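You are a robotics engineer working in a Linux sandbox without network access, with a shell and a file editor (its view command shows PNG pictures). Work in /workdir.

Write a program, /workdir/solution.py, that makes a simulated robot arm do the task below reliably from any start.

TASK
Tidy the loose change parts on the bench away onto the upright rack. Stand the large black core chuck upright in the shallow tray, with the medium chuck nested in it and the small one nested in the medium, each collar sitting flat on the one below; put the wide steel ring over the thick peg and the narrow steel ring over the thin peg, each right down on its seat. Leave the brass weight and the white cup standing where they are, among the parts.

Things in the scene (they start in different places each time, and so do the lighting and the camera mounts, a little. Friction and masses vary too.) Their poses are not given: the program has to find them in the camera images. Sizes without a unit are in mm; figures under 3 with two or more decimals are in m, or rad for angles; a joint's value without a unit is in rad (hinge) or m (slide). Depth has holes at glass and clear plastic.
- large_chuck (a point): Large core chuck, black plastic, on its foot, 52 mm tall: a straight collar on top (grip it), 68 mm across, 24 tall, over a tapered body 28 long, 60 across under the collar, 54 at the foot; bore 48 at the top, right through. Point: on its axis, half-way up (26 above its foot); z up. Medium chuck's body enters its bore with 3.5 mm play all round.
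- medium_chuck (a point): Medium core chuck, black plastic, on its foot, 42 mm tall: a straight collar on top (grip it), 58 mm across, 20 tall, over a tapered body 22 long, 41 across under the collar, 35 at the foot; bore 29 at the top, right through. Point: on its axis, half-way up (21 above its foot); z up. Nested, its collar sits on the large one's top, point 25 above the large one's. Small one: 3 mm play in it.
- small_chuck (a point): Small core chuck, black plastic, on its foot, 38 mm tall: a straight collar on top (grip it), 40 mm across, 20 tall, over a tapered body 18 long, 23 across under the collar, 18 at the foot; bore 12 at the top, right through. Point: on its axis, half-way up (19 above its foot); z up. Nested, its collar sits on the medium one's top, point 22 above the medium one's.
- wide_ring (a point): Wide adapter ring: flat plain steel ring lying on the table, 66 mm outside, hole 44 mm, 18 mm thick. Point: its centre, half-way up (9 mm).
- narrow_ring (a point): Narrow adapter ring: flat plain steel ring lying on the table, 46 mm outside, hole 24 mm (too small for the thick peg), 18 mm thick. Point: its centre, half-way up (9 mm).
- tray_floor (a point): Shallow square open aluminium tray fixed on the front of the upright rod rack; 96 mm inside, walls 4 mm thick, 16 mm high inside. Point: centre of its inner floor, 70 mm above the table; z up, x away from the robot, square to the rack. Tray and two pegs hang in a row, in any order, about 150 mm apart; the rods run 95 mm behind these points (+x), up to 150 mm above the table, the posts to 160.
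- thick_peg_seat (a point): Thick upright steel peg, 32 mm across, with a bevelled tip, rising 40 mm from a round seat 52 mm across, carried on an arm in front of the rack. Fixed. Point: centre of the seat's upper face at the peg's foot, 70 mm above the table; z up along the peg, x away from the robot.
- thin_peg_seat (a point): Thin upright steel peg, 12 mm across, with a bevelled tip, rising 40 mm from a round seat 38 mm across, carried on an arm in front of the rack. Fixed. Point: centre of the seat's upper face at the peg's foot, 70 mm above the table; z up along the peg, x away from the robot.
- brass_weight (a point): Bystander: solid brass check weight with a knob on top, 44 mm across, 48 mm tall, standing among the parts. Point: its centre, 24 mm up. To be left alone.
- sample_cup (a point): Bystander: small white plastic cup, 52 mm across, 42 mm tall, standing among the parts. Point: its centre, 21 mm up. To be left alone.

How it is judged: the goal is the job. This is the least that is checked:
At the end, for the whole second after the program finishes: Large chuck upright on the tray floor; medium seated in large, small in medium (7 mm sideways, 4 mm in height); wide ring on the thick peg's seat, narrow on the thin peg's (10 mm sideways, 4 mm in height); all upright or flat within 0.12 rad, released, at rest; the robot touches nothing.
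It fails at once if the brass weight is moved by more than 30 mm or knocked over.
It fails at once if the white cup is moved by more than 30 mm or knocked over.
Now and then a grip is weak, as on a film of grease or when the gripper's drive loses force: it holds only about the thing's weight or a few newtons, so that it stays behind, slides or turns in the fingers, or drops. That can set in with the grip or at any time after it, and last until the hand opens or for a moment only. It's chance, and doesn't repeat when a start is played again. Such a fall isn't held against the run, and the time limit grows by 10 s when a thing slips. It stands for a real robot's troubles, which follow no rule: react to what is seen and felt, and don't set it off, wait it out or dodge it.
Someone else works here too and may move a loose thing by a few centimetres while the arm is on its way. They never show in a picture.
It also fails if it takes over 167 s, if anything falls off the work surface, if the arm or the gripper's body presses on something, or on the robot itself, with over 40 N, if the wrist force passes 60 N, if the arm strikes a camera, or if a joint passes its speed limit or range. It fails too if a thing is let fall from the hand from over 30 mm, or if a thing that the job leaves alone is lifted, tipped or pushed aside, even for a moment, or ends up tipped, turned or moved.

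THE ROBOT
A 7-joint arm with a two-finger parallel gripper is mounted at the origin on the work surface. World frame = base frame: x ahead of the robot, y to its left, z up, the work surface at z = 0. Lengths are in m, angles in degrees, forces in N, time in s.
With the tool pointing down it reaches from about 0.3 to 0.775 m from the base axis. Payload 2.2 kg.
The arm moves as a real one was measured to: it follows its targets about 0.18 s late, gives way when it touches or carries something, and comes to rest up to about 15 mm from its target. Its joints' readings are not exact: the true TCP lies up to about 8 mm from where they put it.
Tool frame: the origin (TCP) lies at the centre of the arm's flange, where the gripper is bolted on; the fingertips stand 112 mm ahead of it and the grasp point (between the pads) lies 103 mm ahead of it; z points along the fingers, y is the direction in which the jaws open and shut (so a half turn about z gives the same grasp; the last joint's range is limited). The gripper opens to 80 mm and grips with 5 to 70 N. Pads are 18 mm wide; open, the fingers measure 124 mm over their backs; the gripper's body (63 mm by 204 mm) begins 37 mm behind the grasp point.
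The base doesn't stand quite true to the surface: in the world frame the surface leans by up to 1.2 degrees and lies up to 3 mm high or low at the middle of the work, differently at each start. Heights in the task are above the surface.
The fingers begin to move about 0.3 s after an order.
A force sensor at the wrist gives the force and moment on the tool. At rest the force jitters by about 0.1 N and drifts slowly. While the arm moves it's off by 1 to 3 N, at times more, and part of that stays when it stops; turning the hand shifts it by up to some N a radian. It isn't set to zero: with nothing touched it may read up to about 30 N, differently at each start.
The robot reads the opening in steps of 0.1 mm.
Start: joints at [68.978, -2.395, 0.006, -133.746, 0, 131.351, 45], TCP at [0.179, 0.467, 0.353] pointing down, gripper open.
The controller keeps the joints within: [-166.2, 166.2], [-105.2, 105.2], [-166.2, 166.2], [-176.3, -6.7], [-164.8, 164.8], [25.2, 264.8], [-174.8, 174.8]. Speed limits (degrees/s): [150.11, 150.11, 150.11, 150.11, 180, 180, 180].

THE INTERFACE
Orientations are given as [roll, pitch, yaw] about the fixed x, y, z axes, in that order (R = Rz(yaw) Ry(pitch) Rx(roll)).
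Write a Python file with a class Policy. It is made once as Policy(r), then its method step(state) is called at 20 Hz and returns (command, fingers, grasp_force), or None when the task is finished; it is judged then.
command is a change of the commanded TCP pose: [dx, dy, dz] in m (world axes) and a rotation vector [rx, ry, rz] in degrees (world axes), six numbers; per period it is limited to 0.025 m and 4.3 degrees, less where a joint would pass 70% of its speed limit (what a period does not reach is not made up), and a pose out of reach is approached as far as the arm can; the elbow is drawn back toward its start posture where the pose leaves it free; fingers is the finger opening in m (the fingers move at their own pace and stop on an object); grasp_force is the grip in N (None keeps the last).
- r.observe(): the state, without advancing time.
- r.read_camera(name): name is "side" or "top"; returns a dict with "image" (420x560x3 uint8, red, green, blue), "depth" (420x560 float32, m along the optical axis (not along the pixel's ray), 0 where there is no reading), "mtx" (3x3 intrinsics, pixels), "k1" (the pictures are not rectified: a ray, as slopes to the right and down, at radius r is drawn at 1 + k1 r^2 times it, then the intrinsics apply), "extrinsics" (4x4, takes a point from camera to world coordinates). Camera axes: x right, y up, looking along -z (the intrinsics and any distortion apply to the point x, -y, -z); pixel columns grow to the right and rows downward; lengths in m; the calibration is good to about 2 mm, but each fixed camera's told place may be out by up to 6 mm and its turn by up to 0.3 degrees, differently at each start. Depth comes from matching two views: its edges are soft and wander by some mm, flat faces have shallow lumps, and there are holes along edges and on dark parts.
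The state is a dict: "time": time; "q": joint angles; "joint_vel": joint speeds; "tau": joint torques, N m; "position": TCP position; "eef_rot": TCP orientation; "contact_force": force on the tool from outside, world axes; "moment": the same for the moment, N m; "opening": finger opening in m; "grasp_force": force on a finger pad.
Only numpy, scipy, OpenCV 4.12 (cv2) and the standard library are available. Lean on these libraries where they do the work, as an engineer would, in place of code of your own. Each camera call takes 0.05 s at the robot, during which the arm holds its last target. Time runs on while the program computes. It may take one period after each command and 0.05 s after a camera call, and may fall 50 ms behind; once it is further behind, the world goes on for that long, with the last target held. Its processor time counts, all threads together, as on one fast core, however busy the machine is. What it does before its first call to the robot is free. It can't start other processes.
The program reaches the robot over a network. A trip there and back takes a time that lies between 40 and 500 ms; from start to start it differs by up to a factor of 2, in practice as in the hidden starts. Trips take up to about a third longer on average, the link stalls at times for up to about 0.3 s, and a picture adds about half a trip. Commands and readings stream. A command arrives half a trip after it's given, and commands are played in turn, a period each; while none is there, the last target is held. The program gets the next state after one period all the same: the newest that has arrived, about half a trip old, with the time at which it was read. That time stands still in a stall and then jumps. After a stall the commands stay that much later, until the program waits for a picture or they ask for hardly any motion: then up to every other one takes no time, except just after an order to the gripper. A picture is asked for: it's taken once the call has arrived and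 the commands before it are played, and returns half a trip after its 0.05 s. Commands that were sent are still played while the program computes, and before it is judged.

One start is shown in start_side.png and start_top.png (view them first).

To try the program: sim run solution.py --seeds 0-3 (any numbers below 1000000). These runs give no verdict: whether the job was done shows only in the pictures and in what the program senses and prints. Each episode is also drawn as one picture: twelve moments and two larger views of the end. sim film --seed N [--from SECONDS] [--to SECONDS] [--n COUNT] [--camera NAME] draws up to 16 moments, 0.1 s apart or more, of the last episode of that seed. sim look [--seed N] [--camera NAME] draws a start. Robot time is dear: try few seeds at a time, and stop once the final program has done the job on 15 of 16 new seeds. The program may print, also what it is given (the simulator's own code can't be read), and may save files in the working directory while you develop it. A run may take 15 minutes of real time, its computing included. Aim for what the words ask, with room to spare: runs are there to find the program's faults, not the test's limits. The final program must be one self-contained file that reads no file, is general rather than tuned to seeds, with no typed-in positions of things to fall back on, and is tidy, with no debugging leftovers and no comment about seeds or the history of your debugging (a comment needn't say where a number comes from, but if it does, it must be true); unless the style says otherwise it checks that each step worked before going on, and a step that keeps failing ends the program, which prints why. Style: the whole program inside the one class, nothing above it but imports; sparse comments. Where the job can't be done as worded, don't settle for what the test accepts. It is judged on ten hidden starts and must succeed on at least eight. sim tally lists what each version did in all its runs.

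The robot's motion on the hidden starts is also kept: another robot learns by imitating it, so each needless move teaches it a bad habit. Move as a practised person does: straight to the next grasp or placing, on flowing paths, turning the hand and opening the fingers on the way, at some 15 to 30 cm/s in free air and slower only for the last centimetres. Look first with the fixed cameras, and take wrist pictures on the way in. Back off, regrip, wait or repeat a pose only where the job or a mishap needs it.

View /workdir/start_side.png

View /workdir/start_top.png

```bash
cd /workdir; ls -la; sim --help; sim run --help; nproc; python3 -c "import matplotlib; print(1)"; python3 --version
```

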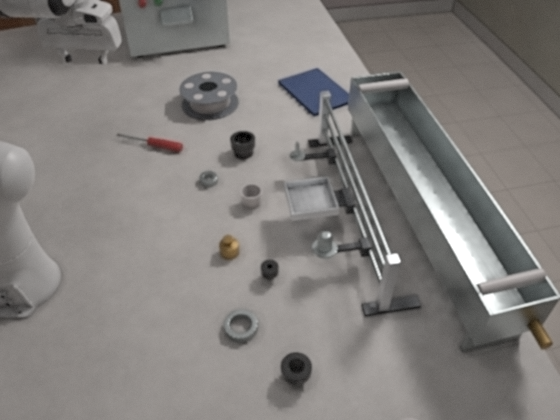

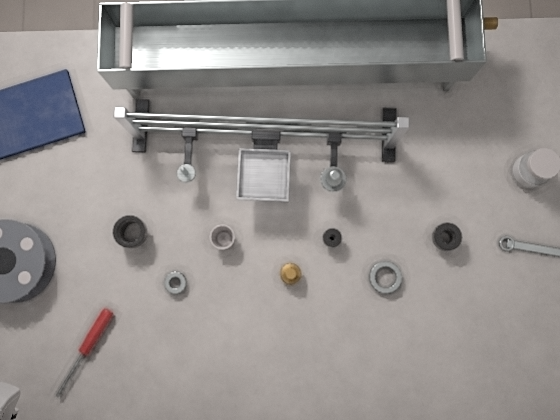

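```text
total 548
drwxr-xr-x  3 agent agent   4096 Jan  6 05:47 .
drwxr-xr-x 23 root  root    4096 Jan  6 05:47 ..
drwxr-xr-x  2 agent agent   4096 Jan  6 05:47 pics
-rw-r--r--  1 agent agent 282162 Jan  1  1970 start_side.png
-rw-r--r--  1 agent agent 265727 Jan  1  1970 start_top.png
usage: sim [-h] {run,look,film,tally} ...

positional arguments:
  {run,look,film,tally}

options:
  -h, --help            show this help message and exit
usage: sim run [-h] [--seeds SEEDS] [--film] program

positional arguments:
  program

options:
  -h, --help     show this help message and exit
  --seeds SEEDS
  --film
4
Python 3.13.15
Traceback (most recent call last):
  File "<string>", line 1, in <module>
    import matplotlib; print(1)
    ^^^^^^^^^^^^^^^^^
ModuleNotFoundError: No module named 'matplotlib'
```

```bash
cd /workdir; mkdir -p data; cat > grab.py <<'E'
import numpy as np, pickle, time, os
class Policy:
    def __init__(s,r):
        s.r=r
        d={'state':r.observe()}
        for i in range(2):
            for n in('top','side'):
                d[n+str(i)]=r.read_camera(n); print(r.observe()['time'])
        k=len(os.listdir('data'))
        pickle.dump(d,open('data/g%d_%d.pkl'%(time.time()*1000,os.getpid()),'wb'))
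        print(d['state']); print(d['top0']['mtx'],d['top0']['k1'],d['top0']['extrinsics'],d['side0']['mtx'],d['side0']['k1'],d['side0']['extrinsics'])
    def step(s,st): return None
E
sim run grab.py --seeds 0-7; ls -la data pics; sim look --help; sim film --help
```

```text
seed 0: ran (1.92 s)
  peaks (forces smoothed over 0.04 s; joint_speed as a share of its limit): {'wrist_N': 0.05, 'joint_speed': 0.0}
  printed:
    0.1167
    0.2667
    0.4333
    0.5917
    {'time': 0.0, 'q': array([ 6.89776686e+01, -2.45322891e+00,  7.11113056e-03, -1.33703689e+02,
           -9.00960495e-06,  1.31340572e+02,  4.50014599e+01]), 'joint_vel': array([-0.10120668, -0.03917489, -0.08265275, -0.00621708,  0.06054405,
            0.15200733,  0.00840518]), 'tau': array([ -0.15907683, -26.63265765,  -0.14852183,  20.45720497,
             0.46321223,   2.20865666,   0.16129986]), 'position': array([0.179368  , 0.46689901, 0.35421547]), 'eef_rot': array([ 1.79999691e+02, -9.01121352e-02,  6.89832534e+01]), 'contact_force': array([  7.33741272,  14.11491871, -23.64327979]), 'moment': array([ 0.34218319, -0.44456579, -0.16178423]), 'grasp_force': 0.0, 'opening': 0.08046}
    [[572.75732809   0.         271.03097989]
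     [  0.         572.75732809 210.88263776]
     [  0.           0.           1.        ]] 0.005946097160140741 [[-0.00733505  0.99225187 -0.12402589  0.41777331]
     [-0.99993132 -0.00841183 -0.00816042 -0.01481248]
     [-0.00914047  0.12395751  0.99224543  1.21012575]
     [ 0.          0.          0.          1.        ]] [[527.7514433    0.         282.0113345 ]
     [  0.         527.7514433  209.88992906]
     [  0.           0.           1.        ]] -0.1313066245171395 [[ 0.98081532  0.13838659 -0.137297    0.40402864]
     [-0.19492479  0.70480455 -0.68209594 -0.77969716]
     [ 0.00237462  0.69577273  0.71825808  0.89363782]
     [ 0.          0.          0.          1.        ]]
seed 1: ran (1.94 s)
  peaks (forces smoothed over 0.04 s; joint_speed as a share of its limit): {'wrist_N': 0.05, 'joint_speed': 0.0}
  printed:
    0.1167
    0.2917
    0.4583
    0.6083
    {'time': 0.0, 'q': array([ 6.89785371e+01, -2.45183969e+00,  5.89254413e-03, -1.33704315e+02,
            2.36157569e-04,  1.31343065e+02,  4.49997334e+01]), 'joint_vel': array([-0.08852321, -0.0207201 ,  0.10049507,  0.07000493,  0.05006763,
            0.07630184,  0.0502504 ]), 'tau': array([ -0.46134721, -26.19695275,  -0.44071461,  20.69603829,
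             0.5166834 ,   2.25743592,   0.16014492]), 'position': array([0.17937146, 0.46689972, 0.35420247]), 'eef_rot': array([ 1.79999925e+02, -9.05892936e-02,  6.89844690e+01]), 'contact_force': array([  2.10537409, -13.4473147 ,  -6.09650067]), 'moment': array([-0.14680964,  0.03962783, -0.16040598]), 'grasp_force': 0.0, 'opening': 0.08046}
    [[572.75732809   0.         271.03097989]
     [  0.         572.75732809 210.88263776]
     [  0.           0.           1.        ]] 0.005946097160140741 [[-2.00650000e-02  9.92926350e-01 -1.17024180e-01  4.20223360e-01]
     [-9.99796774e-01 -2.01554754e-02  4.10339945e-04  1.05802309e-02]
     [-1.95124063e-03  1.17008631e-01  9.93128981e-01  1.23084369e+00]
     [ 0.00000000e+00  0.00000000e+00  0.00000000e+00  1.00000000e+00]] [[527.7514433    0.         282.0113345 ]
     [  0.         527.7514433  209.88992906]
     [  0.           0.           1.        ]] -0.1313066245171395 [[ 0.97488782  0.18563429 -0.12301891  0.4184542 ]
     [-0.21981674  0.71358372 -0.66519085 -0.75436852]
     [-0.03569794  0.67552808  0.7364696   0.91706102]
     [ 0.          0.          0.          1.        ]]
seed 2: ran (1.92 s)
  peaks (forces smoothed over 0.04 s; joint_speed as a share of its limit): {'wrist_N': 0.06, 'joint_speed': 0.0}
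  printed:
    0.2167
    0.3417
    0.4667
    0.5917
    {'time': 0.0, 'q': array([ 6.89797032e+01, -2.45250316e+00,  6.12561155e-03, -1.33703818e+02,
           -7.11208483e-04,  1.31343587e+02,  4.50003113e+01]), 'joint_vel': array([ 0.06378226,  0.02282221,  0.05239525, -0.12008691,  0.03880216,
            0.03326666,  0.00805835]), 'tau': array([ -0.08411012, -26.71634558,  -0.11920897,  20.41379368,
             0.47366642,   2.20476983,   0.10964117]), 'position': array([0.17936158, 0.46690706, 0.35421281]), 'eef_rot': array([ 1.79999204e+02, -9.22729056e-02,  6.89859159e+01]), 'contact_force': array([ -0.54848842,  -5.13153947, -20.28766867]), 'moment': array([ 0.18073157,  0.28179697, -0.07794384]), 'grasp_force': 0.0, 'opening': 0.08046}
    [[572.75732809   0.         271.03097989]
     [  0.         572.75732809 210.88263776]
     [  0.           0.           1.        ]] 0.005946097160140741 [[ 0.01444762  0.99108651 -0.13243409  0.40693905]
     [-0.9998122   0.01603004  0.01089031  0.00907171]
     [ 0.01291616  0.13225188  0.99113199  1.23298986]
     [ 0.          0.          0.          1.        ]] [[527.7514433    0.         282.0113345 ]
     [  0.         527.7514433  209.88992906]
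     [  0.           0.           1.        ]] -0.1313066245171395 [[ 0.97646441  0.1523542  -0.15266127  0.39629329]
     [-0.21542723  0.72313004 -0.65625761 -0.76434225]
     [ 0.01041035  0.67369959  0.73893199  0.92403315]
     [ 0.          0.          0.          1.        ]]
seed 3: ran (1.78 s)
  peaks (forces smoothed over 0.04 s; joint_speed as a share of its limit): {'wrist_N': 0.07, 'joint_speed': 0.0}
  printed:
    0.1
    0.2333
    0.3417
    0.4667
    {'time': 0.0, 'q': array([ 6.89786730e+01, -2.45270817e+00,  4.81730754e-04, -1.33704029e+02,
            1.41313850e-03,  1.31342470e+02,  4.50006070e+01]), 'joint_vel': array([ 0.00486551,  0.09400915, -0.01493573, -0.01232292,  0.01292447,
           -0.0421076 , -0.00237848]), 'tau': array([  0.45938702, -26.65485245,   0.41961767,  20.38770696,
             0.46626384,   2.23465728,   0.16891727]), 'position': array([0.17941407, 0.4668834 , 0.35421129]), 'eef_rot': array([-1.79998957e+02, -9.11485849e-02,  6.89775476e+01]), 'contact_force': array([ 6.65962961, -0.0194229 ,  0.63629083]), 'moment': array([ 0.00099066, -0.09273575, -0.05269807]), 'grasp_force': 0.0, 'opening': 0.08046}
    [[572.75732809   0.         271.03097989]
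     [  0.         572.75732809 210.88263776]
     [  0.           0.           1.        ]] 0.005946097160140741 [[ 0.02352643  0.99267831 -0.11847477  0.39984752]
     [-0.99963751  0.02180688 -0.01578972  0.00229452]
     [-0.01309055  0.1188033   0.99283151  1.22970817]
     [ 0.          0.          0.          1.        ]] [[527.7514433    0.         282.0113345 ]
     [  0.         527.7514433  209.88992906]
     [  0.           0.           1.        ]] -0.1313066245171395 [[ 0.97750994  0.13450128 -0.16243067  0.3654944 ]
     [-0.20924886  0.71447073 -0.66764248 -0.75099995]
     [ 0.0262532   0.6866156   0.72654648  0.89007986]
     [ 0.          0.          0.          1.        ]]
seed 4: ran (1.8 s)
  peaks (forces smoothed over 0.04 s; joint_speed as a share of its limit): {'wrist_N': 0.04, 'joint_speed': 0.0}
  printed:
    0.1
    0.2417
    0.35
    0.4667
    {'time': 0.0, 'q': array([ 6.89787528e+01, -2.45177587e+00,  6.18941611e-03, -1.33702938e+02,
            4.19160895e-04,  1.31342553e+02,  4.49986999e+01]), 'joint_vel': array([-0.03063402, -0.03776812, -0.04458902,  0.02915413,  0.03873239,
           -0.0074938 ,  0.00923074]), 'tau': array([ -0.30805589, -26.26923066,  -0.356806  ,  20.65489648,
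             0.46263657,   2.30613594,   0.09757739]), 'position': array([0.17936945, 0.46690717, 0.35421149]), 'eef_rot': array([-1.79999952e+02, -9.13910575e-02,  6.89858939e+01]), 'contact_force': array([-16.58265903,  -1.39363062,  -5.01215969]), 'moment': array([ 0.02631069,  0.50868657, -0.17650843]), 'grasp_force': 0.0, 'opening': 0.08046}
    [[572.75732809   0.         271.03097989]
     [  0.         572.75732809 210.88263776]
     [  0.           0.           1.        ]] 0.005946097160140741 [[ 1.17953422e-02  9.92178839e-01 -1.24265934e-01  4.15417345e-01]
     [-9.99872323e-01  1.03634583e-02 -1.21628842e-02  4.85702930e-04]
     [-1.07799315e-02  1.24393533e-01  9.92174401e-01  1.23672194e+00]
     [ 0.00000000e+00  0.00000000e+00  0.00000000e+00  1.00000000e+00]] [[527.7514433    0.         282.0113345 ]
     [  0.         527.7514433  209.88992906]
     [  0.           0.           1.        ]] -0.1313066245171395 [[ 0.98922316  0.1152852  -0.09025994  0.4298885 ]
     [-0.1459705   0.72849666 -0.66931698 -0.77922325]
     [-0.01140828  0.67527915  0.73747401  0.93581922]
     [ 0.          0.          0.          1.        ]]
seed 5: ran (2.11 s)
  peaks (forces smoothed over 0.04 s; joint_speed as a share of its limit): {'wrist_N': 0.06, 'joint_speed': 0.0}
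  printed:
    0.1167
    0.4667
    0.6167
    0.7667
    {'time': 0.0, 'q': array([ 6.89789298e+01, -2.45347457e+00,  5.98241809e-03, -1.33705261e+02,
            5.95121066e-04,  1.31341272e+02,  4.49984434e+01]), 'joint_vel': array([-0.04971035, -0.06330232,  0.03919191,  0.01969975,  0.03721788,
           -0.12313572, -0.04256611]), 'tau': array([ -0.17494729, -26.80331679,  -0.20021113,  20.32880593,
             0.44305471,   2.19000924,   0.18100163]), 'position': array([0.17936421, 0.466893  , 0.35420686]), 'eef_rot': array([-1.79999811e+02, -8.94852682e-02,  6.89860044e+01]), 'contact_force': array([  3.23511688, -16.60384489,  -3.24469331]), 'moment': array([-0.9792518 , -0.32460891,  0.70467655]), 'grasp_force': 0.0, 'opening': 0.08046}
    [[572.75732809   0.         271.03097989]
     [  0.         572.75732809 210.88263776]
     [  0.           0.           1.        ]] 0.005946097160140741 [[-1.61371057e-02  9.92712026e-01 -1.19425402e-01  4.10253539e-01]
     [-9.99869785e-01 -1.60317263e-02  1.84313280e-03  1.20460855e-04]
     [-8.48952700e-05  1.19439594e-01  9.92841466e-01  1.21893986e+00]
     [ 0.00000000e+00  0.00000000e+00  0.00000000e+00  1.00000000e+00]] [[527.7514433    0.         282.0113345 ]
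     [  0.         527.7514433  209.88992906]
     [  0.           0.           1.        ]] -0.1313066245171395 [[ 0.97342643  0.17789738 -0.14419956  0.38665084]
     [-0.22792265  0.69163503 -0.68534098 -0.77436102]
     [-0.0221869   0.69999536  0.71380266  0.90537656]
     [ 0.          0.          0.          1.        ]]
seed 6: ran (1.84 s)
  peaks (forces smoothed over 0.04 s; joint_speed as a share of its limit): {'wrist_N': 0.04, 'joint_speed': 0.0}
  printed:
    0.1
    0.2667
    0.3917
    0.5083
    {'time': 0.0, 'q': array([ 6.89775866e+01, -2.45311164e+00,  5.95109789e-03, -1.33704082e+02,
           -9.98395217e-04,  1.31343580e+02,  4.49999528e+01]), 'joint_vel': array([ 0.00528027, -0.03765152, -0.03066328,  0.05499396,  0.03368032,
           -0.02279221,  0.00275701]), 'tau': array([ -0.39070098, -26.31428713,  -0.44156866,  20.59375565,
             0.43221054,   2.2578722 ,   0.12695215]), 'position': array([0.17937978, 0.46689835, 0.35421612]), 'eef_rot': array([ 1.79998995e+02, -9.26101873e-02,  6.89841731e+01]), 'contact_force': array([-7.37309186, 18.7794917 ,  2.09152483]), 'moment': array([0.49801264, 0.18302601, 0.11336903]), 'grasp_force': 0.0, 'opening': 0.08046}
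    [[572.75732809   0.         271.03097989]
     [  0.         572.75732809 210.88263776]
     [  0.           0.           1.        ]] 0.005946097160140741 [[ 1.27065517e-02  9.95481854e-01 -9.40979416e-02  4.54419394e-01]
     [-9.99919052e-01  1.25881685e-02 -1.85157913e-03 -9.18177251e-03]
     [-6.58692683e-04  9.41138517e-02  9.95561223e-01  1.22595844e+00]
     [ 0.00000000e+00  0.00000000e+00  0.00000000e+00  1.00000000e+00]] [[527.7514433    0.         282.0113345 ]
     [  0.         527.7514433  209.88992906]
     [  0.           0.           1.        ]] -0.1313066245171395 [[ 0.98700599  0.11079914 -0.11637326  0.4169032 ]
     [-0.16049135  0.71518282 -0.68026176 -0.77231919]
     [ 0.00785574  0.69009933  0.72367202  0.91458684]
     [ 0.          0.          0.          1.        ]]
seed 7: ran (2.01 s)
  peaks (forces smoothed over 0.04 s; joint_speed as a share of its limit): {'wrist_N': 0.04, 'joint_speed': 0.0}
  printed:
    0.125
    0.3083
    0.5
    0.675
    {'time': 0.0, 'q': array([ 6.89779119e+01, -2.45261412e+00,  4.32760689e-03, -1.33705659e+02,
            4.24670937e-04,  1.31341527e+02,  4.49999083e+01]), 'joint_vel': array([ 0.00369907,  0.01154211,  0.09314954, -0.05048328,  0.05217107,
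            0.01610673, -0.04437621]), 'tau': array([ 1.45499374e-01, -2.68437102e+01, -1.32982405e-02,  2.04201203e+01,
            4.43635953e-01,  2.14234976e+00,  1.64596175e-01]), 'position': array([0.17938561, 0.46688342, 0.35419675]), 'eef_rot': array([-1.79999866e+02, -8.84827746e-02,  6.89819807e+01]), 'contact_force': array([  3.94600637, -13.18985306,   1.46200736]), 'moment': array([-0.29086934, -0.07901763,  0.02596191]), 'grasp_force': 0.0, 'opening': 0.08046}
    [[572.75732809   0.         271.03097989]
     [  0.         572.75732809 210.88263776]
     [  0.           0.           1.        ]] 0.005946097160140741 [[ 0.02987239  0.98882704 -0.14604356  0.3852846 ]
     [-0.99913969  0.02533464 -0.03283344 -0.01988833]
     [-0.02876664  0.14689873  0.98873315  1.21228007]
     [ 0.          0.          0.          1.        ]] [[527.7514433    0.         282.0113345 ]
     [  0.         527.7514433  209.88992906]
     [  0.           0.           1.        ]] -0.1313066245171395 [[ 0.97710527  0.16251909 -0.13730565  0.37672197]
     [-0.21223665  0.69947811 -0.68241188 -0.78880041]
     [-0.01486266  0.69592953  0.71795626  0.90706634]
     [ 0.          0.          0.          1.        ]]
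8 run
data:
total 51496
drwxr-xr-x 2 agent agent    4096 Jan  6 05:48 .
drwxr-xr-x 4 agent agent    4096 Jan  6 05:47 ..
-rw-r--r-- 1 agent agent 6587988 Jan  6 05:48 g1799214481525_865.pkl
-rw-r--r-- 1 agent agent 6587988 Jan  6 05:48 g1799214481823_866.pkl
-rw-r--r-- 1 agent agent 6587988 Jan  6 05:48 g1799214481964_861.pkl
-rw-r--r-- 1 agent agent 6587988 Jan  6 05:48 g1799214482222_864.pkl
-rw-r--r-- 1 agent agent 6587988 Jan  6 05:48 g1799214489953_1518.pkl
-rw-r--r-- 1 agent agent 6587988 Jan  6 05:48 g1799214490906_1521.pkl
-rw-r--r-- 1 agent agent 6587988 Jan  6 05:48 g1799214490997_1527.pkl
-rw-r--r-- 1 agent agent 6587988 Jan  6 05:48 g1799214491169_1524.pkl

pics:
total 8
drwxr-xr-x 2 agent agent 4096 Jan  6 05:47 .
drwxr-xr-x 4 agent agent 4096 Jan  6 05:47 ..
usage: sim look [-h] [--seed SEED] [--camera CAMERA]

options:
  -h, --help       show this help message and exit
  --seed SEED
  --camera CAMERA
usage: sim film [-h] [--seed SEED] [--from START] [--to STOP] [--n N]
                [--camera CAMERA]

options:
  -h, --help       show this help message and exit
  --seed SEED
  --from START
  --to STOP
  --n N
  --camera CAMERA
```

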